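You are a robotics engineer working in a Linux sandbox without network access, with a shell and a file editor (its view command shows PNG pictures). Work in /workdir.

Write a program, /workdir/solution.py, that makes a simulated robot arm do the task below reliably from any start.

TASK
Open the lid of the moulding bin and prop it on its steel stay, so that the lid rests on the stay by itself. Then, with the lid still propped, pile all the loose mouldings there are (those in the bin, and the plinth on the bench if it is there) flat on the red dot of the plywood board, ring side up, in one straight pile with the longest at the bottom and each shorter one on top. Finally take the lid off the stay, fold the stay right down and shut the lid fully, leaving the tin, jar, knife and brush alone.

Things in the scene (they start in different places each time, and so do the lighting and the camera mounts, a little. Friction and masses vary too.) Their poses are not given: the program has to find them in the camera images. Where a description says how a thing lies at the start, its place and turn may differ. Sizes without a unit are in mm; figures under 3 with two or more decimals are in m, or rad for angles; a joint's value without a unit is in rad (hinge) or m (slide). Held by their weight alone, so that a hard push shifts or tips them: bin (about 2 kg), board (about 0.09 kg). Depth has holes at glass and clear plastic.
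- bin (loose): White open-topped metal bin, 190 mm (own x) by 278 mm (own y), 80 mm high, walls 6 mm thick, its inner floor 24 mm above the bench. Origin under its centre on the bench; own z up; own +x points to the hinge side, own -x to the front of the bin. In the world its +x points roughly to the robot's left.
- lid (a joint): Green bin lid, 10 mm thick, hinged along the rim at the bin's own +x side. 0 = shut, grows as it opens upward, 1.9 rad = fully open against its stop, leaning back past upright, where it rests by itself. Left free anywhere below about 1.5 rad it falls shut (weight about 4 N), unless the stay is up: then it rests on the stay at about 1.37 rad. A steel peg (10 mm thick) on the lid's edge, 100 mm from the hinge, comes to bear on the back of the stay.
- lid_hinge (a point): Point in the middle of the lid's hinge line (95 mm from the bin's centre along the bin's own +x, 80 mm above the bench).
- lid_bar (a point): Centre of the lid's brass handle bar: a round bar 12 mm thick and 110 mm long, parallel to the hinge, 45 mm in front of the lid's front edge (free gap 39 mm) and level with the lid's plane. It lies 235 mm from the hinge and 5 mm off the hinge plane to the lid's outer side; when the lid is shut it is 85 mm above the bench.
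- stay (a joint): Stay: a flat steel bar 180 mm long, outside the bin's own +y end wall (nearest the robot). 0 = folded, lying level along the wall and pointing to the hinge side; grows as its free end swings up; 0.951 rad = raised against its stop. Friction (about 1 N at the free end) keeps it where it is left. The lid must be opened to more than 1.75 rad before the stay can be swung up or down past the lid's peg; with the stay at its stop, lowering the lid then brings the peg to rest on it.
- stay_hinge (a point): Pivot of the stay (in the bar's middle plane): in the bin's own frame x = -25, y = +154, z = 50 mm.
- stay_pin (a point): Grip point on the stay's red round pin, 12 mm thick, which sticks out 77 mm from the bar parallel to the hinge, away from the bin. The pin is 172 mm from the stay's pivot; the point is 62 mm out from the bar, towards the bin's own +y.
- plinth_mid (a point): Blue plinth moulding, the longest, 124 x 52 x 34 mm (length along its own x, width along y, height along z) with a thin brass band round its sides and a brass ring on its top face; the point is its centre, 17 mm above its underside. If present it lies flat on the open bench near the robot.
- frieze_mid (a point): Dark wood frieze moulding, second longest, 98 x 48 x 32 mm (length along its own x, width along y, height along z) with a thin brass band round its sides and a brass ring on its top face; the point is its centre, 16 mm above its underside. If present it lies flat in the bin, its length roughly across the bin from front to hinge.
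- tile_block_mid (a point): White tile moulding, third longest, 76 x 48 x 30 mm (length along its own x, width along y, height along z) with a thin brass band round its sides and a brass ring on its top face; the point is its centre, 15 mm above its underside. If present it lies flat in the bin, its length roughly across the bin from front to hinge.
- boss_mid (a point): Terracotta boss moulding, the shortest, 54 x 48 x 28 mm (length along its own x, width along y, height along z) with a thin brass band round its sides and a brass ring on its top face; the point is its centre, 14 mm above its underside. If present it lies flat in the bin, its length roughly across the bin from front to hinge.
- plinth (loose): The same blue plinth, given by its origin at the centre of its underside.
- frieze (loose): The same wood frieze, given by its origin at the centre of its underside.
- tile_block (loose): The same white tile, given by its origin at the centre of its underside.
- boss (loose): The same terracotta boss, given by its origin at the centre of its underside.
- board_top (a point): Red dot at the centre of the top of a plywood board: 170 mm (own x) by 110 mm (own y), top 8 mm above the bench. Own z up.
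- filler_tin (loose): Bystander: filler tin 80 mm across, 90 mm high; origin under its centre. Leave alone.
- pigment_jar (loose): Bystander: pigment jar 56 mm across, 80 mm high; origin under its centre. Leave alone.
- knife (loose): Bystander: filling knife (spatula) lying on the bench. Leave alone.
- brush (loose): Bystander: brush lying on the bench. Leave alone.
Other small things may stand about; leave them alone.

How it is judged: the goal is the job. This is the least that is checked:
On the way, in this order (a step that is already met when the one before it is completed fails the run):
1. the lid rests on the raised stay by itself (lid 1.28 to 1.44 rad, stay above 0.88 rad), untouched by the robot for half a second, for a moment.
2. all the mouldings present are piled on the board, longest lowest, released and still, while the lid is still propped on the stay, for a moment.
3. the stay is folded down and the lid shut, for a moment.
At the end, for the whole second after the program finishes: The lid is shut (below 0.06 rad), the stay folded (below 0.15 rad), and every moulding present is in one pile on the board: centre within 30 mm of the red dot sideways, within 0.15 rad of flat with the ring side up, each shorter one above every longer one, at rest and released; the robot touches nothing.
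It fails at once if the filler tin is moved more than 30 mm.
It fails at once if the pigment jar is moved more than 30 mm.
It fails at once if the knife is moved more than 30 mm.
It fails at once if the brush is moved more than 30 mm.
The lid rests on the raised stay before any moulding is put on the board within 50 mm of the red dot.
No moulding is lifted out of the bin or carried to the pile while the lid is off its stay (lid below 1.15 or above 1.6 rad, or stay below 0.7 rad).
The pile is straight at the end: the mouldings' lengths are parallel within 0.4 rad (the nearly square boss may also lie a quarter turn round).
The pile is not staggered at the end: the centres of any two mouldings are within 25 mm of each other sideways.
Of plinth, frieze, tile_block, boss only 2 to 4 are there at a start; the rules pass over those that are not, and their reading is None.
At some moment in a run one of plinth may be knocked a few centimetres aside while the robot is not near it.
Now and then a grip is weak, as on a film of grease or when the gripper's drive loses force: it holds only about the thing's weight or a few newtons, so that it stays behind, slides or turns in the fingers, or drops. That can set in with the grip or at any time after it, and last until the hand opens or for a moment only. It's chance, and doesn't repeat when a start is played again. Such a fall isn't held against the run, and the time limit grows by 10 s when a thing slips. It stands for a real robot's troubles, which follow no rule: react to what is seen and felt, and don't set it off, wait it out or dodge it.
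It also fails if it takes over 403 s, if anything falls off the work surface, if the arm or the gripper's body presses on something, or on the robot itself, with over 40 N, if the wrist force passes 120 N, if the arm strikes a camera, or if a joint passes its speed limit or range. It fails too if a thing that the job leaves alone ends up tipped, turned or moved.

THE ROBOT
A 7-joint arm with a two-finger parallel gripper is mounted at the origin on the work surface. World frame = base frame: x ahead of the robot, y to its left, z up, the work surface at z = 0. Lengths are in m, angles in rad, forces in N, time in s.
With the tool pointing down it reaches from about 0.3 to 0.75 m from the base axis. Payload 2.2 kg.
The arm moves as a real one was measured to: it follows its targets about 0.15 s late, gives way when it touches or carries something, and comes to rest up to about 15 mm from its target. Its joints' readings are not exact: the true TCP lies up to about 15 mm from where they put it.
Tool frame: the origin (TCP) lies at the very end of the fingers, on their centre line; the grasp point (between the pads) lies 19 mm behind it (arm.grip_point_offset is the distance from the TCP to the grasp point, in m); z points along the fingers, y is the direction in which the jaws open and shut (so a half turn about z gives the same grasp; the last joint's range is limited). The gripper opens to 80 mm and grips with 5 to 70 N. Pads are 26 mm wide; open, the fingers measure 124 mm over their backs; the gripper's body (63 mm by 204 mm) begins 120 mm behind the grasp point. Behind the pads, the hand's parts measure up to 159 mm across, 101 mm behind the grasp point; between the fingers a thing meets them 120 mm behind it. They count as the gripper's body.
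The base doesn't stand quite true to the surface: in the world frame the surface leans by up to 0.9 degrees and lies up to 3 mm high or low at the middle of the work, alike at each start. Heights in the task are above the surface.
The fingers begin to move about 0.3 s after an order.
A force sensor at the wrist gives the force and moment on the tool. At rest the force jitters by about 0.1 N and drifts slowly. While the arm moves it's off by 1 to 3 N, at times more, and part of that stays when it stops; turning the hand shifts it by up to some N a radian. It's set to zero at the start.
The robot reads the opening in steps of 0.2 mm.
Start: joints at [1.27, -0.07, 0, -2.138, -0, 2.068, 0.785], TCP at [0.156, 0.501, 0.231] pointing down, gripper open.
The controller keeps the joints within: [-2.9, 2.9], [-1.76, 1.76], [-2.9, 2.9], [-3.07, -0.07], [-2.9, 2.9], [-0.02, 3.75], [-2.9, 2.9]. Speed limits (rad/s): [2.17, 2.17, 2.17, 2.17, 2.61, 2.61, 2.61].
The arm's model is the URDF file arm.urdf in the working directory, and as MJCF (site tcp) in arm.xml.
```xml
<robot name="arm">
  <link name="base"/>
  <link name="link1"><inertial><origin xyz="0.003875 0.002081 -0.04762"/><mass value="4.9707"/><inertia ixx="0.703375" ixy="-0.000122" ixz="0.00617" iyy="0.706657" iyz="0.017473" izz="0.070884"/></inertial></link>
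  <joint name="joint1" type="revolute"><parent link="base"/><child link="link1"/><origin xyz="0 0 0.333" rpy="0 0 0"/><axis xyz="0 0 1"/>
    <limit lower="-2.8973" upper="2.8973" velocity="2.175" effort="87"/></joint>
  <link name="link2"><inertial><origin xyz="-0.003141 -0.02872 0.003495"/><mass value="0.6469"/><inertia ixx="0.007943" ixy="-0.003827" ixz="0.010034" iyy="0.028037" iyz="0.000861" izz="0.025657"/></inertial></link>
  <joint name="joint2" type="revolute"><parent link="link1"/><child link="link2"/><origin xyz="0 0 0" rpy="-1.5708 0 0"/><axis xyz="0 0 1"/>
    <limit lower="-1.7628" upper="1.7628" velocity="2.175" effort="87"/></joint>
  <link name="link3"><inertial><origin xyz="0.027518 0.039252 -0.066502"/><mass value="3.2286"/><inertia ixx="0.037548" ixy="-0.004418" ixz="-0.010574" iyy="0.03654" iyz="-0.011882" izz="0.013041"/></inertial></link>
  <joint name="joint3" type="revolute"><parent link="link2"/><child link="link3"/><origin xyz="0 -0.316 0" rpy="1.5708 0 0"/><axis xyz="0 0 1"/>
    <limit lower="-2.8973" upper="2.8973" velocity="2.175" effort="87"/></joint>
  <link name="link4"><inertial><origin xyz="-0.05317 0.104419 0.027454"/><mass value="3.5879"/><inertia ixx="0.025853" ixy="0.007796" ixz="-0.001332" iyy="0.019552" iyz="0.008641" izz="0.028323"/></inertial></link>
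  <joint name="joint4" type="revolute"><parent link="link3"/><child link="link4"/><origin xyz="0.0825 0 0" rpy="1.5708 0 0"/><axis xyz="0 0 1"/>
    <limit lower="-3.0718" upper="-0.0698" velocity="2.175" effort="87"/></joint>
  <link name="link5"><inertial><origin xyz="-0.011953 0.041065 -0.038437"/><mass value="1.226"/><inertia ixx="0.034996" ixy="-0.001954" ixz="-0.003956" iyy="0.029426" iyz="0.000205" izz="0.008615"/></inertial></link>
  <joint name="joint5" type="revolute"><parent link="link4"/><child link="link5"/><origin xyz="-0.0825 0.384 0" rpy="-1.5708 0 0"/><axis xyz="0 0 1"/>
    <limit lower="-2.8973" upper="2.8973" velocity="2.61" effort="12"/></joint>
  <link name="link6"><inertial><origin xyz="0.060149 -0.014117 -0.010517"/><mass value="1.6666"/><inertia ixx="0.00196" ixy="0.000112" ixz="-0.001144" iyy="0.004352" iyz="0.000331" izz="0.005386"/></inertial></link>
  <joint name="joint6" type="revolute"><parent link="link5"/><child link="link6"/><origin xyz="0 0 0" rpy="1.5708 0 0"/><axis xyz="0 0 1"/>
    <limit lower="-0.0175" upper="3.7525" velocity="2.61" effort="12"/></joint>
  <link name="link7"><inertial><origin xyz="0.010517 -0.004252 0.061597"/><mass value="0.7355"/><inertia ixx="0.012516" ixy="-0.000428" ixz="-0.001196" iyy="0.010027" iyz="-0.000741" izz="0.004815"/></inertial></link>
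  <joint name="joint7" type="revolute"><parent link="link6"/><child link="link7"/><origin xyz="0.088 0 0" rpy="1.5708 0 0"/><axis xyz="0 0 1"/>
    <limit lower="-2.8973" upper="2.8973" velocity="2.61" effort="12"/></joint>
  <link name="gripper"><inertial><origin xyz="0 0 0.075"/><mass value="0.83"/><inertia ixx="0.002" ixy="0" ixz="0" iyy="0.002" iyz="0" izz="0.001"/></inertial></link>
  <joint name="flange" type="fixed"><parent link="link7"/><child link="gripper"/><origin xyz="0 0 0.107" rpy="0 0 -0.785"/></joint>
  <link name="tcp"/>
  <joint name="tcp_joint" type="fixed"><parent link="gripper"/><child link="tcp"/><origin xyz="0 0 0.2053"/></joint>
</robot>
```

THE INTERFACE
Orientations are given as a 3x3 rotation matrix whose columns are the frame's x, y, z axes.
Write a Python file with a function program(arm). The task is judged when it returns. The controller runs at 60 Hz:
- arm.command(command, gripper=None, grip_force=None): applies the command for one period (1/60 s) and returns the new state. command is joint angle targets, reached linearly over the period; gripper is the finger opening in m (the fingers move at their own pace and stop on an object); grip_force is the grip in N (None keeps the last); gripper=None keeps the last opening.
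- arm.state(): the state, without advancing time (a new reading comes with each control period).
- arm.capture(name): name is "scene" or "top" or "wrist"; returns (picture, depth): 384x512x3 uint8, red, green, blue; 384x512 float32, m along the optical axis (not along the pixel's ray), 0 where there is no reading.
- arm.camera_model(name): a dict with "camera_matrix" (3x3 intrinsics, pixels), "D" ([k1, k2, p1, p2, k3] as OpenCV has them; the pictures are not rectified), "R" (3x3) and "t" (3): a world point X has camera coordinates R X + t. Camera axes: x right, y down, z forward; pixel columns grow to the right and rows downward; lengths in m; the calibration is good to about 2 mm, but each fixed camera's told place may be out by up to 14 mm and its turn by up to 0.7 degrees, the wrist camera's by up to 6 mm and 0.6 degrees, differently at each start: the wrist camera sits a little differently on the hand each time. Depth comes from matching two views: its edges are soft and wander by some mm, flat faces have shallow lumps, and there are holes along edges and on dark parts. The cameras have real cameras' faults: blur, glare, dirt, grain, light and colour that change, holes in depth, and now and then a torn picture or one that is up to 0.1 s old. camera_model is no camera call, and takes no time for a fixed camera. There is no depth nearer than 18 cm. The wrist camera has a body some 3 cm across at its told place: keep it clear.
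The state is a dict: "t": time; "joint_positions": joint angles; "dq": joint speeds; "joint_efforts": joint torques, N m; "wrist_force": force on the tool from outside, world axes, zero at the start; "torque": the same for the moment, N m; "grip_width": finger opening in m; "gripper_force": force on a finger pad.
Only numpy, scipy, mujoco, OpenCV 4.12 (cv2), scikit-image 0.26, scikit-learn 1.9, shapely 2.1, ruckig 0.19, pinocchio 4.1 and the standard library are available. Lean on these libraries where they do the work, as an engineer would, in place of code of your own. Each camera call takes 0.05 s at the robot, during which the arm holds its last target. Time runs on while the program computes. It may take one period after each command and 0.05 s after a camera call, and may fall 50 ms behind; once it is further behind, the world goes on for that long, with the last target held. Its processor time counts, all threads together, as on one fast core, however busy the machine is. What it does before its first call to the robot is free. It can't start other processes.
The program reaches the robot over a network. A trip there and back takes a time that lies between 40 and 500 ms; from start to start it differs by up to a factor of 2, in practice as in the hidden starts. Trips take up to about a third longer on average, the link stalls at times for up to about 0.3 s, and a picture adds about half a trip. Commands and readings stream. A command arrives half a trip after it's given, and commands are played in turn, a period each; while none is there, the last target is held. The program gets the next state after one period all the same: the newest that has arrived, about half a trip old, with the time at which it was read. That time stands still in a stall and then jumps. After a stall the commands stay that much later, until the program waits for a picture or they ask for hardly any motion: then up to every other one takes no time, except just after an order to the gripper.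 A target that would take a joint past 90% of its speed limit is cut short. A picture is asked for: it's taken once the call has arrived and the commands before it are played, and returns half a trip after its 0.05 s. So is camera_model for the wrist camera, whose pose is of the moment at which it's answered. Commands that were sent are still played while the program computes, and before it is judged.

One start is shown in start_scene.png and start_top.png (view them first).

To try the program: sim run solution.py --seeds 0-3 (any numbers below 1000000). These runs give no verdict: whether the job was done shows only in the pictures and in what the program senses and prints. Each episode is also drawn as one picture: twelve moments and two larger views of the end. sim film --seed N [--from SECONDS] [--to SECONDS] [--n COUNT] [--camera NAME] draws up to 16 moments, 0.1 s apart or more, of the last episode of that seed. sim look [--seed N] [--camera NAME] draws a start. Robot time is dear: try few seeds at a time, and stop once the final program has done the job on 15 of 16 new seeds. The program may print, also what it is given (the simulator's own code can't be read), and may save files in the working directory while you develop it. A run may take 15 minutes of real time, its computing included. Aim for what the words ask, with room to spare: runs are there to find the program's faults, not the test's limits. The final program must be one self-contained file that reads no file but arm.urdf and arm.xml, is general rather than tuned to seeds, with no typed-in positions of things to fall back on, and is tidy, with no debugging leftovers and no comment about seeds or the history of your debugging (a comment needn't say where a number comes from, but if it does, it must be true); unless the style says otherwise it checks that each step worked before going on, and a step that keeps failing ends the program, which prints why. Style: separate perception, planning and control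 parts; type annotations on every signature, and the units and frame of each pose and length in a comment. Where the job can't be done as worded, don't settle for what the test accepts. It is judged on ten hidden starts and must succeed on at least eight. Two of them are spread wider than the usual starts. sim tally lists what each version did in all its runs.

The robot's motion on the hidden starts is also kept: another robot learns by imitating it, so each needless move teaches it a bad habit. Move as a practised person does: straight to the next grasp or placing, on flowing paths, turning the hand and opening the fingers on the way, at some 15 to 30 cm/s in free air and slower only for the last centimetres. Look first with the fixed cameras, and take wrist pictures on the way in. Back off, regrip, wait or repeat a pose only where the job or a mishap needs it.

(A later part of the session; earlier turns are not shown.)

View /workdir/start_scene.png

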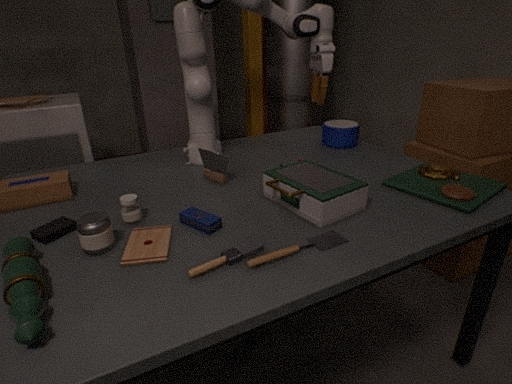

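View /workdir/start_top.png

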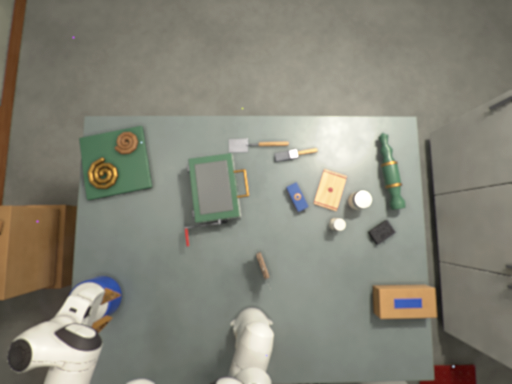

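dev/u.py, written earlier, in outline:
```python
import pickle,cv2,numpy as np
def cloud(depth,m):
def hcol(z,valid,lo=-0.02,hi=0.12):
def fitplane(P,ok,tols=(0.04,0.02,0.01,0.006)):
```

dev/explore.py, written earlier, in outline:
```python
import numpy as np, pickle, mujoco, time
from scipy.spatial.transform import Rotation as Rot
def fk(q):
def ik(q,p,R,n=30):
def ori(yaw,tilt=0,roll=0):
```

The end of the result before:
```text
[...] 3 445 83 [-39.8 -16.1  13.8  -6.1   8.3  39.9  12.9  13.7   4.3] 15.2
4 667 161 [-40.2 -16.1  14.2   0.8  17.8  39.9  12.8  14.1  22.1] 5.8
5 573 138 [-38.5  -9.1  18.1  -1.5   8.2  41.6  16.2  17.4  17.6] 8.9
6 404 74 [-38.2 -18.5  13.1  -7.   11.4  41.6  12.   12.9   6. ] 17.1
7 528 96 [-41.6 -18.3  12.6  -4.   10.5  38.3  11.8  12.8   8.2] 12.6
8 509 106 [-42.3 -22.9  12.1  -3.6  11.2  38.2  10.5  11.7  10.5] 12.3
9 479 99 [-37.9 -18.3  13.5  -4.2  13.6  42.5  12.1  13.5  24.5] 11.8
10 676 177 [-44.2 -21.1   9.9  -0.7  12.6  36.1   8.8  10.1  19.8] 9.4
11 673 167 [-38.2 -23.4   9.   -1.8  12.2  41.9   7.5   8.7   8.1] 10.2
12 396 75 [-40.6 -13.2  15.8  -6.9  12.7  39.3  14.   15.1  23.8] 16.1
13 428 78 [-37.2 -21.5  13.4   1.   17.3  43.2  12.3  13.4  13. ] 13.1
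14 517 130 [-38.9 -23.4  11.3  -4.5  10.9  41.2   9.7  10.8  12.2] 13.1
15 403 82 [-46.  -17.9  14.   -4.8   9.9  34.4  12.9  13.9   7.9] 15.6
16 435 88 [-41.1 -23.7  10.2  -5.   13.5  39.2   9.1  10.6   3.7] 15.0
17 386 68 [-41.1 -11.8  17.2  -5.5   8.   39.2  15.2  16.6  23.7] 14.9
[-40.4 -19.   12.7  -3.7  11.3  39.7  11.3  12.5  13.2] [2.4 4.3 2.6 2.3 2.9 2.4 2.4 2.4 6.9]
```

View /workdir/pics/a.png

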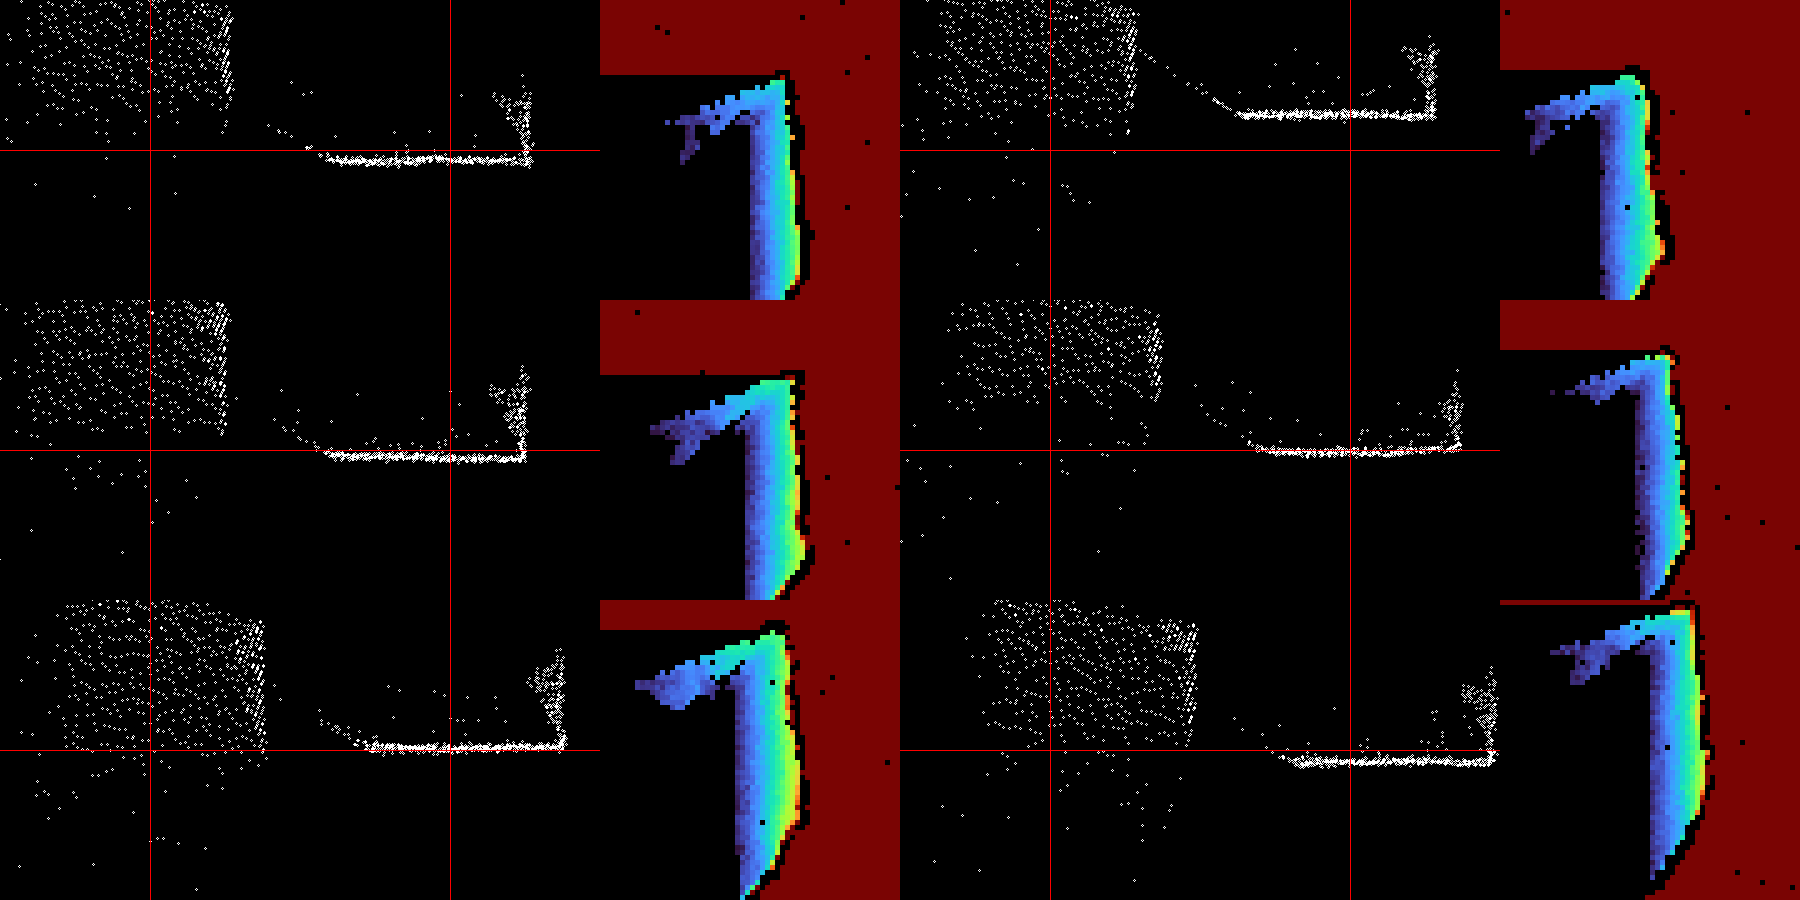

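```bash
cd /workdir; cat > dev/cal1.py <<'E'
import sys; sys.path.insert(0,'dev')
from u import *
from explore import fk,M,D,Rot
import mujoco
from scipy.optimize import least_squares
np.set_printoptions(precision=2,suppress=True,linewidth=170)
log,shots,top,sc=pickle.load(open('data/ex3.pkl','rb'))
obs=[]
def toolplane(dep,m,q):
    P=cloud(dep,m);c,sd=fitplane(P,dep>0,(0.03,0.015,0.008,0.004,0.003));p,R=fk(q)
    n=np.r_[-c[:2],1];n/=np.linalg.norm(n);x0=np.r_[p[:2],np.r_[p[:2],1]@c]
    return P,c,n@R,(x0-p)@R
def finger(dep,m,q):
    p,R=fk(q);P=(cloud(dep,m)-p)@R
    l=P[(dep>0)&(dep<0.23)&(P[...,1]<0)&(abs(P[...,2])<0.03)&(abs(P[...,0])<0.03)]
    y=np.median(l[:,1]);x=np.percentile(l[:,0],98);f=l[(abs(l[:,1]-y)<0.0007)&(l[:,0]<x-0.004)&(l[:,0]>x-0.02)]
    return np.array([x,y,np.percentile(f[:,2],90)])
for (im,dep),m,s in shots:
    q=s['joint_positions'];P,c,n,x0=toolplane(dep,m,q);p,R=fk(q)
    print(1000*finger(dep,m,q))
    f=im.astype(float)+1;L={}
    def hit(uv,h):
        r=np.r_[cv2.undistortPoints(np.array(uv,float).reshape(1,1,2),m['camera_matrix'],m['D']).ravel(),1]@m['R'];o=-m['R'].T@m['t']
        t=(c[2]+h+o[:2]@c[:2]-o[2])/(r[2]-r[:2]@c[:2]);return o+t*r
    blue=(f[...,2]>1.5*f[...,0]);k,lab,st,ce=cv2.connectedComponentsWithStats((~blue).astype(np.uint8))
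    for i in range(1,k):
        if 60<st[i,4]<900 and 0.7<st[i,2]/st[i,3]<1.4 and st[i,2]>13: L['ring']=hit(ce[i],0.034)
    red=(f[...,0]>1.9*f[...,1])&(f[...,2]>0.8*f[...,1]);k,lab,st,ce=cv2.connectedComponentsWithStats(red.astype(np.uint8))
    for i in range(1,k):
        if st[i,4]>80:
            pts=np.array([hit(u[::-1],0.05) for u in np.argwhere(lab==i)[::2]]);X=pts.mean(0)
            ext=np.ptp(pts[:,0])
            if np.linalg.norm(X[:2]-(0.4,0.33))<0.1 and 0.066<ext<0.085: L['pin']=X
            X=hit(ce[i],0.008)
            if X[1]<0 and st[i,4]>0.65*st[i,2]*st[i,3] and 0.6<st[i,2]/st[i,3]<1.6: L['dot']=X
    print({k:v*1000 for k,v in L.items()})
    D.qpos[:]=q;D.qvel[:]=0;mujoco.mj_forward(M,D)
    obs.append((q,D.qfrc_bias.copy(),n,x0,{k:(v-p)@R for k,v in L.items()},s['joint_efforts']))
F=[];S=[]
for s in range(18):
    d=pickle.load(open(f'data/s{s}.pkl','rb'));q=d['state2']['joint_positions']
    F.append(finger(d['wrist'][0][1],d['wrist_m'],q));_,c,n,x0=toolplane(d['wrist'][0][1],d['wrist_m'],q);S.append(np.r_[n,x0]);print(1000*F[-1],1000*x0[2],1000*(x0[2]-F[-1][2]))
F=np.array(F);S=np.array(S);print(1000*F.mean(0),1000*F.std(0),1000*np.std(S[:,5]),1000*np.std(S[:,5]-F[:,2]))
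dt=F.mean(0)-F[3];dr=np.cross(S[3,:3],S[:,:3].mean(0))
names=['ring','pin','dot']
def res(x,useg):
    off,comp,pl,rot,tr=x[:7],x[7:14],x[14:17],x[17:20],x[20:23];lm=x[23:].reshape(3,3);r=[];Rc=Rot.from_rotvec(rot).as_matrix()
    for q,g,n,x0,L,e in obs:
        p,R=fk(q+off-useg*comp*g*1e-3);nw=R@Rc@n;xw=p+R@(Rc@x0+tr)
        r+=list((-nw[:2]/nw[2]-pl[:2])/0.001)+[(xw[2]-pl[2]-pl[:2]@(xw[:2]-(0.5,0)))/0.0005]
        for k,v in L.items(): r+=list((p+R@(Rc@v+tr)-lm[names.index(k)])[:2]/0.001)
    return np.r_[r,off/0.015,comp/0.5,(rot-dr)/(0.002,0.002,0.006),(tr-dt)/0.001,(pl-(-0.0105,0,0.003))/(0.001,0.001,0.002),lm[:,2]]
for useg in (0,1):
    o=least_squares(res,np.zeros(32),args=(useg,),loss='soft_l1');x=o.x
    print(o.cost,'off',x[:7]*1000,'comp',x[7:14],'pl',x[14:17]*1000,x[17:23]*1000);print(o.fun[:-26])
    print(1000*np.sqrt(np.diag(np.linalg.pinv(o.jac.T@o.jac)))[:7])
E
python3 dev/cal1.py
```

```text
[ 13.74 -40.03  -8.04]
{}
[ 13.74 -40.    -8.22]
{'pin': array([442.15, 328.09,  66.4 ])}
[ 13.73 -40.05  -8.2 ]
{}
[ 13.71 -40.02  -7.69]
{'ring': array([ 499.74, -201.08,   49.26])}
[ 13.74 -39.95  -7.87]
{'ring': array([ 492.08, -207.82,   45.08]), 'dot': array([ 639.08, -320.91,   21.2 ])}
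[ 13.76 -39.99  -8.28]
{'ring': array([ 490.25, -211.61,   44.55])}
[ 13.92 -40.01  -8.12]
{'pin': array([436.58, 307.9 ,  53.6 ])}
[ 13.75 -39.94  -8.28]
{'pin': array([444.83, 314.88,  61.47])}
[ 13.84 -40.08  -7.56]
{}
[ 13.94 -39.98  -8.26]
{'ring': array([ 496.02, -209.95,   49.1 ]), 'pin': array([434.81, 305.04,  53.13])}
[ 13.7  -39.95  -8.01]
{'ring': array([ 502.62, -199.12,   48.73]), 'dot': array([ 649.7 , -312.45,   24.22])}
[ 13.91 -40.    -8.6 ]
{'pin': array([435.31, 329.2 ,  64.17])}
[ 13.67 -40.02  -7.88]
{}
[ 13.62 -39.96  -8.03]
{'ring': array([ 492.64, -195.12,   43.31])}
[  9.95 -38.79  -6.76] 217.27304949161604 224.03575090111795
[ 10.5  -44.51  -6.06] 218.04466932616043 224.10097556540117
[  9.42 -39.27  -5.02] 218.36867291181562 223.38496038786823
[ 13.67 -39.95  -8.16] 215.30203619339932 223.4588179333368
[ 14.14 -40.42  -1.11] 224.71343919132926 225.82215532057947
[ 18.03 -38.65  -2.78] 221.60906058793222 224.3882539974152
[ 12.97 -38.35  -9.45] 213.3608226536385 222.81048086808974
[ 12.41 -41.77  -5.92] 217.90393673832853 223.81982489627265
[ 11.87 -42.41  -5.87] 218.1976491182068 224.06719615316123
[ 13.34 -38.    -5.85] 218.6480303263188 224.49976273837981
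[  9.83 -44.3   -3.81] 221.09324511384813 224.90242279808027
[  8.89 -38.25  -3.07] 220.23640860282725 223.30654323606535
[ 15.66 -40.68  -9.23] 214.33025885671134 223.55873238756806
[ 13.34 -37.22  -7.09] 217.3372438265364 224.4256399089122
[ 11.09 -39.02  -6.5 ] 217.37462556412356 223.87138752259386
[ 13.95 -46.03  -7.62] 214.91492342347138 222.5379508103082
[ 10.08 -41.25  -8.13] 215.49559795262675 223.6251713655725
[ 17.17 -41.16  -7.56] 215.61523412614764 223.17098408644347
[ 12.57 -40.56  -6.11] [2.57 2.41 2.2 ] 2.7628873095915845 0.7541098215969949
10.171763565604092 off [ -1.44  -3.05   1.37  -7.79  23.09 -14.68  12.04] comp [ 0.  0.  0.  0. -0.  0. -0.] pl [-11.56  -0.7    5.03] [-3.73  2.6   1.66 -0.61  0.31  2.66]
[-0.61  1.14  1.21 -0.39  0.44 -0.31  0.36  0.14 -0.32  0.04 -0.59 -0.13 -0.23 -0.63  0.1   0.23 -0.03 -0.54  0.24  0.4  -0.17  0.31  0.06  0.01 -0.17  0.29  0.24  0.03
 -0.15  0.24 -0.02 -0.    0.06  0.48  0.49  1.01 -0.52  0.1   0.46  0.08  0.72 -0.8  -0.19 -0.34 -0.61  0.07  1.15 -0.28 -0.34 -0.61  0.12 -0.19  0.2  -0.31 -0.06 -0.22
 -0.05 -0.77 -0.81 -0.03  0.7  -0.74 -0.03  0.45 -0.94 -0.2  -0.   -0.36]
[14.98  1.03  0.94  1.35  0.61  0.76  6.19]
6.340663547179165 off [ -1.21  -2.39   1.24  -6.7   23.27 -13.03  11.58] comp [-0.    0.04  0.07  0.06 -0.01  0.17 -0.  ] pl [-12.45  -0.55   4.  ] [-3.62  2.48  1.61 -0.57  0.22  2.82]
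[-0.29  0.09  0.21 -0.04  0.03 -0.11  0.4   0.2  -0.06 -0.09 -0.13  0.03 -0.31 -0.24  0.13  0.07 -0.18 -0.15 -0.13  0.27 -0.23  0.16 -0.03  0.   -0.12 -0.04  0.04 -0.15
 -0.06 -0.12 -0.12 -0.05 -0.09  0.14  0.01  0.39 -0.55  0.04  0.22  0.02  0.39 -0.21  0.1   0.04 -0.3  -0.04  1.36 -0.3  -0.45 -0.34  0.15 -0.07  0.27 -0.16  0.03 -0.16
 -0.05 -0.35 -0.85  0.15  0.36  0.27 -0.26 -0.25 -0.09  0.32 -0.07  0.08]
[14.91  0.96  1.24  1.63  0.68  1.47  6.16]
```

```bash
cd /workdir; mkdir -p parts; cat > parts/0_head.py <<'E'
"""Prop the bin's lid on its stay, pile the mouldings on the board, shut the bin.

The file has four parts: perception, planning, control, and the job that joins them.
Lengths are in m, angles in rad, forces in N and times in s. Points and poses are in the
world (robot base) frame unless a comment names another. A "height" is above the bench.
"""
from __future__ import annotations

from collections import deque
from dataclasses import dataclass, replace
from typing import Any, Callable, Iterable, Sequence

import cv2
import mujoco
import numpy as np
from scipy import ndimage, optimize
from scipy.spatial.transform import Rotation

cv2.setNumThreads(1)

Array = np.ndarray
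UP = np.array([0.0, 0.0, 1.0])


class Failure(Exception):
    """A step keeps failing, so the job ends."""


def wrap(angle: float, period: float = 2 * np.pi) -> float:
    """The angle (rad) equal to `angle` modulo `period` that is nearest to zero."""
    return (angle + period / 2) % period - period / 2


def heading(yaw: float) -> Array:
    """Level unit vector at `yaw` (rad) from the world's x axis."""
    return np.array([np.cos(yaw), np.sin(yaw), 0.0])


@dataclass(frozen=True)
class Frame:
    """A pose: origin (m) and axes (columns), in the world frame unless said otherwise."""
    origin: Array
    axes: Array

    @property
    def yaw(self) -> float:
        """Direction of the own x axis seen from above (rad)."""
        return float(np.arctan2(self.axes[1, 0], self.axes[0, 0]))

    def to_world(self, points: Array) -> Array:
        return np.asarray(points) @ self.axes.T + self.origin

    def to_own(self, points: Array) -> Array:
        return (np.asarray(points) - self.origin) @ self.axes


# ----------------------------------------------------------------------------------------
# The things, as the task describes them
# ----------------------------------------------------------------------------------------

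@dataclass(frozen=True)
class Lever:
    """A hinged part of the bin, worked by a round rod parallel to the bin's own y axis."""
    name: str
    pivot: tuple[float, float, float]  # m, bin frame: on the hinge line, abreast of the grip point
    arm: tuple[float, float]           # m, bin x and z from the pivot to the rod at angle 0
    sense: int                         # +1 if a growing angle turns bin x towards bin z
    span: tuple[float, float]          # m, bin y range in which only the rod is to be seen
    travel: float                      # rad, the angle at its far stop

    def rod(self, angle: float) -> Array:
        """Grip point (m, bin frame) at `angle` (rad)."""
        turned = complex(*self.arm) * np.exp(1j * self.sense * angle)
        return np.array(self.pivot) + (turned.real, 0.0, turned.imag)

    def polar(self, points: Array) -> tuple[Array, Array]:
        """Angle (rad) and distance outside the rod's circle (m) of points (m, bin frame)."""
        offset = points - self.pivot
        ratio = (offset[..., 0] + 1j * offset[..., 2]) / complex(*self.arm)
        return self.sense * np.angle(ratio), (np.abs(ratio) - 1) * np.hypot(*self.arm)


LID = Lever("lid", (0.095, 0.0, 0.080), (-0.235, 0.005), -1, (-0.038, 0.038), 1.9)
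STAY = Lever("stay", (-0.025, 0.216, 0.050), (0.172, 0.0), 1, (0.180, 0.226), 0.951)
LID_PROPPED = 1.37                    # rad
ROD_RADIUS = 0.006                    # m
BIN_SIZE = (0.190, 0.278, 0.080)      # m, bin frame
BIN_WALL, BIN_FLOOR = 0.006, 0.024    # m
LID_TOP = 0.090                       # m, height of the shut lid
BOARD_SIZE = (0.170, 0.110, 0.008)    # m, board frame
MOULDINGS = {                         # m, own frame; in the order of the pile
    "plinth": (0.124, 0.052, 0.034),
    "frieze": (0.098, 0.048, 0.032),
    "tile": (0.076, 0.048, 0.030),
    "boss": (0.054, 0.048, 0.028),
}
PAD_HALF_WIDTH = 0.013                # m, along tool x
FULL_OPENING = 0.080                  # m

E
cat > parts/1_perc.py <<'E'

# ----------------------------------------------------------------------------------------
# Perception
# ----------------------------------------------------------------------------------------

class Lens:
    """Straightens one camera's pictures and gives the ray of each straightened pixel."""

    def __init__(self, model: dict[str, Array]) -> None:
        self.matrix = np.asarray(model["camera_matrix"], float)
        self.maps = cv2.initUndistortRectifyMap(self.matrix, model["D"], None, self.matrix,
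                                                (512, 384), cv2.CV_32FC1)
        pixels = np.dstack([*np.meshgrid(np.arange(512), np.arange(384)), np.ones((384, 512))])
        self.rays = (pixels @ np.linalg.inv(self.matrix).T).astype(np.float32)  # camera frame, z = 1


def camera_frame(model: dict[str, Array]) -> Frame:
    """The told pose of a camera."""
    return Frame(-model["R"].T @ model["t"], model["R"].T)


@dataclass(frozen=True)
class Grid:
    """A square raster on the bench: columns along world x, rows along world y."""
    centre: Array   # m, world x and y
    reach: float    # m, from the centre to an edge
    cell: float     # m

    @property
    def size(self) -> int:
        return 2 * round(self.reach / self.cell) + 1

    def to_cell(self, xy: Array) -> Array:
        return (xy - self.centre[:2]) / self.cell + self.size // 2

    def to_world(self, cell: Array) -> Array:
        return (np.asarray(cell) - self.size // 2) * self.cell + self.centre[:2]


WORKSPACE = Grid(np.array([0.45, 0.0]), 0.56, 0.005)  # covers what the arm can reach ahead


class View:
    """One picture with its depth, as world points and heights above the bench seen in it."""

    def __init__(self, picture: Array, depth: Array, lens: Lens, camera: Frame,
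                 bench: Array | None = None) -> None:
        """`bench` is a good guess of the plane (a, b, c): z = a x + b y + c, if there is one."""
        self.lens, self.camera = lens, camera
        self.colour = cv2.remap(picture, *lens.maps, cv2.INTER_LINEAR).astype(np.float32)
        self.depth = cv2.remap(depth, *lens.maps, cv2.INTER_NEAREST)
        self.depth[self.depth <= 0] = np.nan
        self.points = cv2.transform(lens.rays * self.depth[..., None],
                                    np.column_stack([camera.axes, camera.origin]))
        self.bench = self._fit_bench(bench)
        a, b, c = self.bench.astype(np.float32)
        self.height = self.points[..., 2] - a * self.points[..., 0] - b * self.points[..., 1] - c

    def _fit_bench(self, guess: Array | None) -> Array:
        points = self.points[::5, ::5].reshape(-1, 3).astype(float)
        points = points[np.hypot(points[:, 0] - 0.4, points[:, 1]) < 0.65]
        design = np.column_stack([points[:, :2], np.ones(len(points))])
        plane = np.zeros(3) if guess is None else guess
        for band in (0.04, 0.02, 0.012, 0.007, 0.005) if guess is None else (0.008, 0.004, 0.003):
            near = np.abs(points[:, 2] - design @ plane) < band
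            if near.sum() < 400:
                break
            plane = np.linalg.lstsq(design[near], points[near, 2], rcond=None)[0]
        return plane

    def on_bench(self, xy: Array, yaw: float, height: float = 0.0) -> Frame:
        """The frame that lies flat at world `xy` (m), `height` (m) above the bench."""
        normal = np.array([-self.bench[0], -self.bench[1], 1.0])
        normal /= np.linalg.norm(normal)
        side = np.cross(normal, heading(yaw))
        side /= np.linalg.norm(side)
        origin = np.array([xy[0], xy[1], self.bench @ (xy[0], xy[1], 1.0) + height])
        return Frame(origin, np.column_stack([np.cross(side, normal), side, normal]))

    def overlay(self, image: Array, grid: Grid, height: float) -> Array:
        """`image` (one value a pixel) cast on the plane `height` (m) above the bench; nan if unseen."""
        corner = self.on_bench(grid.to_world((0, 0)), 0.0, height).origin
        steps = grid.cell * np.array([[1, 0, self.bench[0]], [0, 1, self.bench[1]]])
        to_pixel = self.lens.matrix @ self.camera.axes.T @ np.column_stack(
            [*steps, corner - self.camera.origin])
        return cv2.warpPerspective(image, to_pixel, (grid.size, grid.size), borderValue=(np.nan,) * 4,
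                                   flags=cv2.INTER_NEAREST | cv2.WARP_INVERSE_MAP)

    def surface(self, grid: Grid, height: float, band: float) -> Array:
        """+1 where a surface lies within `band` (m) of `height` (m), -1 where one sees past it, else 0."""
        rise = self.overlay(self.height, grid, height) - height
        return (np.abs(rise) <= band).astype(np.float32) - (rise < -band)

    def depth_beyond(self, points: Array) -> Array:
        """How far (m) behind each of `points` (m) the seen surface lies; nan if unknown."""
        local = self.camera.to_own(points)
        pixels = local @ self.lens.matrix.T / np.maximum(local[..., 2:], 1e-3)
        seen = ndimage.map_coordinates(self.depth, [pixels[..., 1], pixels[..., 0]], order=0, cval=np.nan)
        return seen - local[..., 2]


def calibrate_mount(depth: Array, lens: Lens, told: Frame, opening: float) -> Frame:
    """The wrist camera's pose (tool frame), shifted so that the open fingers appear where they are."""
    depth = cv2.remap(depth, *lens.maps, cv2.INTER_NEAREST)
    near = (depth > 0) & (depth < 0.23)
    points = told.to_world(lens.rays[near] * depth[near, None])  # m, tool frame
    points = points[np.linalg.norm(points - (0.0, -opening / 2, 0.0), axis=1) < 0.035]
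    if len(points) < 100:
        return told
    face, edge = np.median(points[:, 1]), np.percentile(points[:, 0], 98)
    on_face = (np.abs(points[:, 1] - face) < 0.0007) & (np.abs(points[:, 0] - edge + 0.012) < 0.008)
    if on_face.sum() < 30:
        return told
    # Tool frame: these percentiles of the finger's points, averaged over many mountings.
    expected = np.array([0.0126, -opening / 2, -0.0061])
    shift = expected - (edge, face, np.percentile(points[on_face, 2], 90))
    return Frame(told.origin + np.clip(shift, -0.008, 0.008), told.axes)


Patch = tuple[float, float, float, float]  # m, own frame: centre x and y, size along x and y


def outline_distance(patches: Sequence[Patch], x: Array, y: Array) -> Array:
    """Distance (m) of own-frame points outside the union of `patches`; negative inside."""
    return np.min([np.maximum(np.abs(x - cx) - sx / 2, np.abs(y - cy) - sy / 2)
                   for cx, cy, sx, sy in patches], axis=0)


def match_outline(evidence: Array, grid: Grid, patches: Sequence[Patch], yaws: Iterable[float],
                  margin: float) -> tuple[Array, float, float]:
    """Where the outline best holds positive evidence, with negative for `margin` (m) round it.

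    Returns world x and y (m), yaw (rad) and a score that is 1 for a perfect match.
    """
    reach = max(np.hypot(abs(cx) + sx / 2, abs(cy) + sy / 2) for cx, cy, sx, sy in patches) + margin
    ticks = np.arange(-round(reach / grid.cell), round(reach / grid.cell) + 1) * grid.cell
    cells = ticks[None, :] + 1j * ticks[:, None]
    best = (np.zeros(2), 0.0, -np.inf)
    for yaw in yaws:
        own = cells * np.exp(-1j * yaw)
        distance = outline_distance(patches, own.real, own.imag)
        inside, around = distance <= 0, (distance > 0) & (distance < margin)
        kernel = (0.5 * inside / inside.sum() - 0.5 * around / around.sum()).astype(np.float32)
        _, score, _, cell = cv2.minMaxLoc(cv2.filter2D(evidence, -1, kernel, borderType=cv2.BORDER_CONSTANT))
        if score > best[2]:
            best = (grid.to_world(cell), float(yaw), score)
    return best


def refine_outline(evidence: Array, grid: Grid, patches: Sequence[Patch], xy: Array,
                   yaw: float) -> tuple[Array, float]:
    """Settle an outline at world `xy` (m) and `yaw` (rad) on the edges of the positive evidence."""
    inner, outer = [], []
    for cx, cy, sx, sy in patches:
        for normal, half, length in ((1, sx / 2, sy), (-1, sx / 2, sy), (1j, sy / 2, sx), (-1j, sy / 2, sx)):
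            along = np.linspace(-0.5, 0.5, int(length / 0.003) + 2)[1:-1] * length
            edge = complex(cx, cy) + normal * (half + 1j * along)
            inner.append(edge - normal * grid.cell)
            outer.append(edge + normal * grid.cell)
    samples = np.array([np.concatenate(inner), np.concatenate(outer)])
    samples = samples[:, outline_distance(patches, samples[1].real, samples[1].imag) > 0]
    radius = np.abs(samples).max()

    def cost(pose: Array, image: Array) -> float:
        placed = samples * np.exp(1j * pose[2] / radius) + complex(*pose[:2])
        cell = grid.to_cell(np.stack([placed.real, placed.imag], -1))
        values = ndimage.map_coordinates(image, [cell[..., 1], cell[..., 0]], order=1)
        return float(np.mean(values[1] - values[0]))

    pose = np.array([xy[0], xy[1], yaw * radius])
    for blur in (3.0, 1.0):
        image = cv2.GaussianBlur((evidence > 0).astype(np.float32), (0, 0), blur)
        simplex = pose + np.vstack([np.zeros(3), np.eye(3)]) * blur * grid.cell
        pose = optimize.minimize(cost, pose, (image,), "Nelder-Mead",
                                 options={"initial_simplex": simplex, "xatol": 2e-4, "fatol": 1e-2}).x
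    return pose[:2], pose[2] / radius


SHUT_BIN: list[Patch] = [(0.0, 0.0, *BIN_SIZE[:2]), (-0.140, 0.0, 0.012, 0.110),
                         (-0.115, 0.050, 0.040, 0.010), (-0.115, -0.050, 0.040, 0.010)]


def find_bin(view: View, near: Frame | None = None) -> Frame | None:
    """The shut bin: anywhere in a fixed camera's view, or `near` a pose in a wrist view."""
    if near is None:
        grid, band = WORKSPACE, 0.014
        yaws = np.pi / 2 + np.arange(-0.96, 1.0, 0.08)
    else:
        grid, band = Grid(near.origin, 0.24, 0.004), 0.008
        yaws = near.yaw + np.arange(-0.06, 0.07, 0.03)
    xy, yaw, score = match_outline(view.surface(grid, LID_TOP - 0.002, band), grid, SHUT_BIN, yaws, 0.025)
    if score < 0.3:
        return None
    grid = Grid(xy, 0.20, 0.0025 if near is None else 0.001)
    return view.on_bench(*refine_outline(view.surface(grid, LID_TOP - 0.002, band), grid, SHUT_BIN, xy, yaw))


def find_rod(view: View, bin_pose: Frame, lever: Lever) -> tuple[float, Array] | None:
    """A lever's angle (rad) and its grip point (m, bin frame), from a wrist view of its rod."""
    points = view.points[view.depth > 0.21]
    points = points + 0.8 * ROD_RADIUS * view.camera.axes[:, 2]  # from the rod's skin to its axis
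    points = bin_pose.to_own(points[::2])
    points = points[(points[:, 1] > lever.span[0]) & (points[:, 1] < lever.span[1])]
    angle, outside = lever.polar(points)
    on_arc = (np.abs(outside) < 0.022) & (angle > -0.1) & (angle < lever.travel + 0.15)
    if on_arc.sum() < 40:
        return None
    points = points[on_arc & (np.abs(angle - np.median(angle[on_arc])) < 0.07)]
    if len(points) < 30:
        return None
    centre = np.median(points, axis=0)
    centre[1] = lever.pivot[1]
    return float(lever.polar(centre)[0]), centre

E
cat > parts/2_plan.py <<'E'

# ----------------------------------------------------------------------------------------
# Planning
# ----------------------------------------------------------------------------------------
# A hand pose is an array: the TCP's world x, y, z (m), then yaw, tilt and roll (rad). With
# tilt and roll zero the fingers point down and tool x, the camera's side, points along yaw.
# Tilt swings the fingers towards the camera's side; roll swings them towards one jaw.

PERIOD = 1 / 60                           # s
FREE, NEAR, FINE = 0.27, 0.15, 0.05       # m/s: in free air, among things, the last centimetres
TURN_RATE = 1.2                           # rad/s
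LEVER_TILT = 0.25                         # rad, keeps the camera beside the open lid at the stay
ROD_DEPTH = 0.024                         # m, from the fingertips back to a gripped rod


@dataclass(frozen=True)
class Leg:
    """A straight stretch of a path."""
    pose: Array                    # hand pose at its end
    speed: float = FREE            # m/s
    opening: float | None = None   # m, finger opening ordered as it begins


def hand_pose(position: Array, yaw: float, tilt: float = 0.0, roll: float = 0.0) -> Array:
    return np.array([*position, yaw, tilt, roll])


def hand_frame(pose: Array) -> Frame:
    """The tool frame of a hand pose."""
    return Frame(pose[:3], Rotation.from_euler("ZYX", [pose[3], -pose[4], np.pi + pose[5]]).as_matrix())


def shifted(pose: Array, offset: Array) -> Array:
    """A hand pose moved by `offset` (m)."""
    return pose + (*offset, 0.0, 0.0, 0.0)


def backed_off(pose: Array, distance: float) -> Array:
    """A hand pose drawn back by `distance` (m) along the fingers."""
    return shifted(pose, -distance * hand_frame(pose).axes[:, 2])


def rod_grasp(bin_pose: Frame, rod: Array) -> Array:
    """Hand pose that holds a rod's grip point (m, bin frame). The rod turns between the pads."""
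    return backed_off(hand_pose(bin_pose.to_world(rod), bin_pose.yaw - np.pi / 2, LEVER_TILT), -ROD_DEPTH)


def swing(bin_pose: Frame, lever: Lever, start: float, end: float) -> list[Leg]:
    """The arc that takes a gripped lever from `start` to `end` (rad), slowly at the end."""
    angles = np.linspace(start, end, int(abs(end - start) / 0.04) + 2)[1:]
    return [Leg(rod_grasp(bin_pose, lever.rod(angle)), NEAR + 0.03 if abs(end - angle) > 0.06 else FINE)
            for angle in angles]

E
cat > parts/3_ctrl.py <<'E'

# ----------------------------------------------------------------------------------------
# Control
# ----------------------------------------------------------------------------------------

# Added to the joint readings (rad); fitted to wrist pictures of one scene from many poses.
JOINT_OFFSETS = np.array([-1.4, -3.0, 1.4, -7.8, 23.1, -14.7, 12.0]) * 1e-3
JOINT_LOW = np.array([-2.8, -1.66, -2.8, -3.02, -2.8, 0.08, -2.8])    # rad
JOINT_HIGH = np.array([2.8, 1.66, 2.8, -0.2, 2.8, 3.65, 2.8])         # rad
JOINT_STEP = 1.6 * PERIOD                                             # rad, the most in one period

# The arm's servo and friction, checked against and fitted to its torques in free motion.
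JOINT_STIFFNESS = np.diag([40.0, 30.0, 50.0, 25.0, 35.0, 25.0, 10.0])   # N m/rad
JOINT_DAMPING = np.diag([4.0, 6.0, 5.0, 5.0, 3.0, 2.0, 1.0])            # N m s/rad
FLANGE_STIFFNESS = np.diag([750.0] * 3 + [15.0] * 3)                    # N/m, N m/rad
FLANGE_DAMPING = np.diag([37.0] * 3 + [2.0] * 3)                        # N s/m, N m s/rad
JOINT_FRICTION = np.array([0.96, 1.35, 0.90, 0.70, 0.93, 0.84, 0.37])   # N m
JOINT_BIAS = np.array([0.0, -1.25, 0.0, 0.90, 0.0, 0.25, 0.0])          # N m


class ArmModel:
    """Kinematics of the arm, and the lead its soft servo needs to stay on a path."""

    def __init__(self) -> None:
        self.model = mujoco.MjModel.from_xml_path("arm.xml")
        self.data = mujoco.MjData(self.model)

    def tool(self, joints: Array) -> Frame:
        """The tool frame at true joint angles (rad)."""
        self.data.qpos[:] = joints
        mujoco.mj_kinematics(self.model, self.data)
        mujoco.mj_comPos(self.model, self.data)
        return Frame(self.data.site_xpos[0].copy(), self.data.site_xmat[0].reshape(3, 3).copy())

    def solve(self, joints: Array, target: Frame, relax: float) -> Array:
        """Joint angles (rad) near `joints` that reach `target`, eased by `relax` to an upright elbow."""
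        jacobian = np.zeros((6, 7))
        for _ in range(3):
            tool = self.tool(joints)
            mujoco.mj_jacSite(self.model, self.data, jacobian[:3], jacobian[3:], 0)
            error = np.concatenate([target.origin - tool.origin,
                                    Rotation.from_matrix(target.axes @ tool.axes.T).as_rotvec()])
            inverse = jacobian.T @ np.linalg.inv(jacobian @ jacobian.T + 1e-4 * np.eye(6))
            ease = -relax * joints * (0.0, 0.0, 1.0, 0.0, 0.3, 0.0, 0.0)
            joints = np.clip(joints + ease + inverse @ (error - jacobian @ ease), JOINT_LOW, JOINT_HIGH)
        return joints

    def lead(self, joints: Array, speed: Array, acceleration: Array, sliding: Array) -> Array:
        """How far (rad) the targets must lead `joints`; `sliding` is each joint's way, -1 to 1."""
        self.tool(joints)
        flange, inertial = np.zeros((6, 7)), np.zeros(7)
        mujoco.mj_jacBody(self.model, self.data, flange[:3], flange[3:], self.model.body("gripper").id)
        mujoco.mj_crb(self.model, self.data)
        mujoco.mj_mulM(self.model, self.data, inertial, acceleration)
        torque = ((JOINT_DAMPING + flange.T @ FLANGE_DAMPING @ flange) @ speed + inertial
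                  + JOINT_FRICTION * sliding + JOINT_BIAS)
        return np.linalg.solve(JOINT_STIFFNESS + flange.T @ FLANGE_STIFFNESS @ flange, torque)


class Controller:
    """Streams the hand along paths with rounded corners, and works the fingers."""

    BLEND = np.hanning(32)[1:-1] / np.hanning(32).sum()  # weights of the last poses, a period apart

    def __init__(self, arm: Any) -> None:
        self.arm, self.model = arm, ArmModel()
        self.state = arm.state()
        self.command = np.array(self.state["joint_positions"])     # rad, the last targets sent
        self.joints = self.command + JOINT_OFFSETS                  # rad, wanted true angles
        self.speed, self.acceleration = np.zeros(7), np.zeros(7)    # rad/s, rad/s^2
        self.way, self.sliding = np.zeros(7), np.zeros(7)
        tool = self.model.tool(self.joints)
        yaw, pitch, roll = Rotation.from_matrix(tool.axes).as_euler("ZYX")
        self.pose = hand_pose(tool.origin, yaw, -pitch, wrap(roll - np.pi))  # where the path ends
        self.recent = deque([self.pose] * len(self.BLEND), len(self.BLEND))
        self.opening, self.grip_force = FULL_OPENING, 20.0          # m, N: as ordered

    @property
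    def width(self) -> float:
        """Measured finger opening (m)."""
        return float(self.state["grip_width"])

    def tool(self) -> Frame:
        """Measured tool frame."""
        return self.model.tool(self.arm.state()["joint_positions"] + JOINT_OFFSETS)

    def _step(self, pose: Array) -> None:
        """Feed one hand pose to the blend and send one period's command."""
        self.pose = pose
        self.recent.append(pose)
        relax = 0.01 * min(1.0, np.abs(self.speed).max() / 0.5) ** 2
        joints = self.model.solve(self.joints, hand_frame(self.BLEND @ np.array(self.recent)), relax)
        step = np.clip(joints - self.joints, -JOINT_STEP, JOINT_STEP)
        self.acceleration += 0.5 * ((step / PERIOD - self.speed) / PERIOD - self.acceleration)
        self.joints, self.speed = self.joints + step, step / PERIOD
        self.way = np.clip(self.way + step / 0.0005, -1.0, 1.0)
        self.sliding += 0.3 * (self.way - self.sliding)
        target = self.joints - JOINT_OFFSETS + self.model.lead(self.joints, self.speed, self.acceleration,
                                                               self.sliding)
        self.command = self.command + np.clip(target - self.command, -1.15 * JOINT_STEP, 1.15 * JOINT_STEP)
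        self.state = self.arm.command(self.command, self.opening, self.grip_force)

    def hold(self, duration: float) -> None:
        for _ in range(round(duration / PERIOD)):
            self._step(self.pose)

    def follow(self, legs: Sequence[Leg], stop: Callable[[], bool] | None = None) -> bool:
        """Feed in `legs`; False if `stop` cut them short. What comes next blends with their end."""
        for leg in legs:
            if leg.opening is not None:
                self.opening = leg.opening
            change = leg.pose - self.pose
            duration = max(np.linalg.norm(change[:3]) / leg.speed, np.linalg.norm(change[3:]) / TURN_RATE)
            for pose in np.linspace(self.pose, leg.pose, max(1, round(duration / PERIOD)) + 1)[1:]:
                self._step(pose)
                if stop is not None and stop():
                    return False
        return True

    def settle(self) -> None:
        """Let the blend run out, so that the hand comes to rest at the path's end."""
        self.hold(len(self.BLEND) * PERIOD + 0.1)

    def grip(self, force: float) -> float:
        """Shut the fingers with `force` (N) as the hand comes to rest; the width (m) they stop at."""
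        self.hold(0.2)
        before, self.opening, self.grip_force = self.width, 0.0, force
        widths = deque([before], 6)
        for _ in range(round(3.0 / PERIOD)):
            self._step(self.pose)
            widths.append(self.width)
            if self.width < before - 0.002 and np.ptp(widths) < 0.0005 and (
                    self.state["gripper_force"] > 0.3 * force or self.width < 0.002):
                break
        return self.width

    def release(self, opening: float) -> None:
        """Open the fingers to `opening` (m) once the hand is at rest."""
        self.hold(0.3)
        held, self.opening = self.width, opening
        for _ in range(round(2.0 / PERIOD)):
            self._step(self.pose)
            if self.width > min(held + 0.003, opening - 0.002):
                break


class Cameras:
    """Takes pictures and places them in the world frame."""

    def __init__(self, arm: Any, control: Controller) -> None:
        self.arm, self.control = arm, control
        models = {name: arm.camera_model(name) for name in ("top", "scene", "wrist")}
        self.lenses = {name: Lens(model) for name, model in models.items()}
        self.poses = {name: camera_frame(model) for name, model in models.items()}
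        tool = control.model.tool(arm.state()["joint_positions"])
        told = Frame(tool.to_own(self.poses["wrist"].origin), tool.axes.T @ self.poses["wrist"].axes)
        self.mount = calibrate_mount(arm.capture("wrist")[1], self.lenses["wrist"], told, control.width)
        self.bench: Array | None = None  # the plane as the wrist camera first saw it

    def fixed(self, name: str) -> View:
        return View(*self.arm.capture(name), self.lenses[name], self.poses[name])

    def wrist(self) -> View:
        """A wrist view from the end of the current path."""
        self.control.settle()
        picture, depth = self.arm.capture("wrist")
        tool = self.control.tool()
        camera = Frame(tool.to_world(self.mount.origin), tool.axes @ self.mount.axes)
        view = View(picture, depth, self.lenses["wrist"], camera, self.bench)
        if self.bench is None:
            self.bench = view.bench
        return view

E
cat > dev/t1.py <<'E'
def program(arm):
    c=Controller(arm); cams=Cameras(arm,c); REC['c']=c
    top=cams.fixed('top'); cams.fixed('scene')
    b=find_bin(top); print('top bin',b.origin,b.yaw, cams.mount.origin)
    g=rod_grasp(b,LID.rod(0))
    c.follow([Leg(shifted(g,b.axes@(0.05,0.06,0)+UP*0.16),FREE,0.04)])
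    v=cams.wrist(); b=find_bin(v,b); print('wrist bin',b.origin,b.yaw,find_rod(v,b,LID))
    def work(lever,a0,a1,pre):
        g=rod_grasp(b,lever.rod(a0))
        c.follow(pre+[Leg(backed_off(g,0.05),FREE),Leg(backed_off(g,0.012),NEAR),Leg(g,FINE)])
        w=c.grip(15); print(lever.name,'t',c.state['t'],'w',w,'err',1000*(c.tool().origin-g[:3]),c.state['wrist_force'])
        c.follow(swing(b,lever,a0,a1)); c.hold(0.7); print('  end',c.width,1000*(c.tool().origin-c.pose[:3]),c.state['wrist_force'])
        arm.capture('wrist')
        c.release(0.04)
    work(LID,0,1.87,[])
    up=backed_off(c.pose,0.055); g=rod_grasp(b,STAY.rod(0)); look=backed_off(g,0.13); 
    via=up.copy(); via[:3]=b.to_world(b.to_own(up[:3])*(1,0,1)+(0,0.2,-0.02))
    c.follow([Leg(up,NEAR),Leg(via),Leg(look)])
    v=cams.wrist(); print(find_rod(v,b,STAY),STAY.rod(0))
    work(STAY,0,0.98,[])
    c.follow([Leg(backed_off(c.pose,0.12),NEAR)])
    v=cams.wrist(); print(find_rod(v,b,STAY),STAY.rod(0.951)); cams.fixed('top'); cams.fixed('scene')
    g=rod_grasp(b,LID.rod(1.9))
    c.follow([Leg(backed_off(g,0.075))])
    v=cams.wrist(); print(find_rod(v,b,LID),LID.rod(1.9))
    work(LID,1.9,1.36,[])
    look=hand_pose(b.to_world((-0.09,0,0.2)),b.yaw,0.35)
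    c.follow([Leg(backed_off(c.pose,0.055),NEAR),Leg(shifted(backed_off(c.pose,0.055),b.axes@(-0.09,0,0))),Leg(look,FREE,0.07)])
    v=cams.wrist(); cams.fixed('top'); cams.fixed('scene')
E
cat > dev/rec.py <<'E'

import pickle as _pk, time as _tm, traceback as _tb, hashlib as _h
np.set_printoptions(precision=4,suppress=True,linewidth=160)
REC={'log':[],'shots':[],'models':{}}
class _Rec:
    def __init__(s,a): s.a=a; s.grip_point_offset=a.grip_point_offset
    def state(s): return s.a.state()
    def command(s,q,g=None,f=None):
        st=s.a.command(q,g,f); c=REC.get('c')
        REC['log'].append((np.array(q),g,st,None if c is None else c.joints.copy())); return st
    def capture(s,n):
        r=s.a.capture(n); REC['shots'].append((n,r[0],r[1].astype(np.float32),s.a.state())); return r
    def camera_model(s,n):
        m=s.a.camera_model(n); REC['models'].setdefault(n,m); return m
_prog=program
_ci=Controller.__init__
def _init(s,a): _ci(s,a); REC['c']=s
Controller.__init__=_init
def program(arm):
    try: _prog(_Rec(arm))
    except Exception: print(_tb.format_exc())
    finally:
        REC.pop('c',None); name='data/run_%s.pkl'%_h.md5(REC['models']['top']['t'].tobytes()).hexdigest()[:8]
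        _pk.dump(REC,open(name,'wb')); print('SAVED',name)
E
cat > dev/go.sh <<'E'
#!/bin/bash
# usage: go.sh jobfile seeds
cd /workdir; cat parts/[0-3]*.py $1 dev/rec.py > dev_run.py
sim run dev_run.py --seeds $2 > /tmp/o.txt; cat /tmp/o.txt; cat /tmp/o.txt >> dev/all.log
python3 - <<'P'
import re,os
t=open('/tmp/o.txt').read()
for blk in re.split(r'(?m)^(?=seed \d+:)',t):
    m=re.match(r'seed (\d+):.*?SAVED (\S+)',blk,re.S)
    if m and os.path.exists(m[2]): os.rename(m[2],'data/r%s.pkl'%m[1])
P
E
chmod +x dev/go.sh
cat > dev/lib.py <<'E'
import glob,sys,time
sys.path.insert(0,'dev')
from u import *
import types
S=types.ModuleType('S');sys.modules['S']=S
exec(compile(''.join(open(f).read() for f in sorted(glob.glob('parts/[0-4]*.py'))),'sol','exec'),S.__dict__)
globals().update({k:v for k,v in S.__dict__.items() if not k.startswith('__')})
np.set_printoptions(precision=4,suppress=True,linewidth=170)
AM=ArmModel()
def load(s):
    R=pickle.load(open(f'data/r{s}.pkl','rb'));L={n:Lens(m) for n,m in R['models'].items()};P={n:camera_frame(m) for n,m in R['models'].items()}
    st=R['shots'][0][3];tool=AM.tool(st['joint_positions']);told=Frame(tool.to_own(P['wrist'].origin),tool.axes.T@P['wrist'].axes)
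    mount=calibrate_mount(R['shots'][0][2],L['wrist'],told,st['grip_width']);V=[];bench=None
    for i,(n,im,dep,st) in enumerate(R['shots']):
        if n=='wrist':
            t=AM.tool(st['joint_positions']+JOINT_OFFSETS);v=View(im,dep,L[n],Frame(t.to_world(mount.origin),t.axes@mount.axes),bench);v.tool=t
            if i>0 and bench is None: bench=v.bench
        else: v=View(im,dep,L[n],P[n])
        v.name=n;v.t=st['t'];v.st=st;V.append(v)
    return R,V
def start(s,c):
    d=pickle.load(open(f'data/s{s}.pkl','rb'));m=d[c+'_m'];return View(*d[c][0],Lens(m),camera_frame(m))
def sheet(ims,cols,fn,scale=1):
    ims=list(ims);ims+=[ims[0]*0]*(-len(ims)%cols)
    im=np.vstack([np.hstack(ims[i:i+cols]) for i in range(0,len(ims),cols)])
    cv2.imwrite(fn,cv2.resize(im,None,fx=scale,fy=scale,interpolation=cv2.INTER_AREA))
def rgb(v,txt=''):
    im=np.ascontiguousarray(v.colour[...,::-1].astype(np.uint8));cv2.putText(im,txt,(3,15),0,0.55,(0,255,255),1);return im
def hc(v,lo=-0.02,hi=0.14): return hcol(np.nan_to_num(v.height),np.isfinite(v.height),lo,hi)
def draw(im,v,P,col=(0,0,255)):
    l=v.camera.to_own(P)@v.lens.matrix.T;cv2.polylines(im,[(l[:,:2]/l[:,2:]*16).astype(np.int32)],True,col,1,cv2.LINE_AA,4)
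def rect(f,sx,sy,z,cx=0,cy=0): return f.to_world([(cx+a*sx/2,cy+b*sy/2,z) for a,b in((1,1),(1,-1),(-1,-1),(-1,1))])
E
python3 - <<'E'
import sys; sys.path.insert(0,'dev')
from lib import *
for s in range(18):
    o=[]
    for c in ('top','scene'):
        v=start(s,c);t=time.process_time();b=find_bin(v);o+=[None if b is None else np.r_[b.origin,b.yaw-np.pi/2],round(time.process_time()-t,3)]
    print(s,*o)
E
```

```text
0 [0.6049 0.0859 0.0048 0.0282] 0.076 [0.6004 0.0775 0.0227 0.0387] 0.081
1 [ 0.5696  0.1642 -0.0017  0.0752] 0.078 [ 0.6036  0.1403 -0.0015  0.061 ] 0.081
2 [ 0.642   0.1085  0.0163 -0.1393] 0.069 [ 0.6289  0.1126 -0.0004 -0.137 ] 0.071
3 [0.631  0.165  0.0079 0.    ] 0.072 [ 0.646   0.1744 -0.008  -0.    ] 0.078
4 [ 0.5611  0.2355 -0.0099 -0.0631] 0.082 [ 0.5635  0.2291  0.0142 -0.0274] 0.077
5 [ 0.6227  0.1141 -0.0089 -0.0727] 0.076 [ 0.6249  0.1062  0.0034 -0.0712] 0.078
6 [0.5995 0.2413 0.0046 0.173 ] 0.076 [0.6206 0.242  0.0046 0.1776] 0.077
7 [0.5606 0.2753 0.0012 0.1417] 0.086 [0.5857 0.2818 0.0094 0.1238] 0.078
8 [0.5835 0.1332 0.0048 0.0487] 0.09 [ 0.5955  0.1384 -0.0116  0.0715] 0.084
9 [0.6243 0.1657 0.0034 0.087 ] 0.096 [0.6033 0.161  0.0057 0.0944] 0.096
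10 [0.6016 0.255  0.0015 0.1098] 0.083 [0.607  0.2629 0.0046 0.1148] 0.077
11 [0.5396 0.1867 0.0026 0.0139] 0.078 [0.5474 0.1741 0.0009 0.0157] 0.076
12 [ 0.6334  0.2221 -0.0025 -0.0581] 0.086 [ 0.6352  0.2141 -0.0153 -0.0476] 0.079
13 [0.5967 0.2841 0.0053 0.1204] 0.087 [ 0.5824  0.2761 -0.0042  0.1389] 0.084
14 [0.6731 0.096  0.0022 0.053 ] 0.088 [0.6732 0.0849 0.0045 0.0752] 0.09
15 [0.5636 0.2125 0.003  0.0001] 0.088 [ 0.5694  0.2062 -0.0016  0.0361] 0.087
16 [ 0.5578  0.1469  0.0003 -0.0867] 0.085 [ 0.579   0.1622 -0.0052 -0.12  ] 0.08
17 [ 0.5827  0.125  -0.0019 -0.227 ] 0.093 [ 0.6024  0.1106  0.0007 -0.1672] 0.088
```

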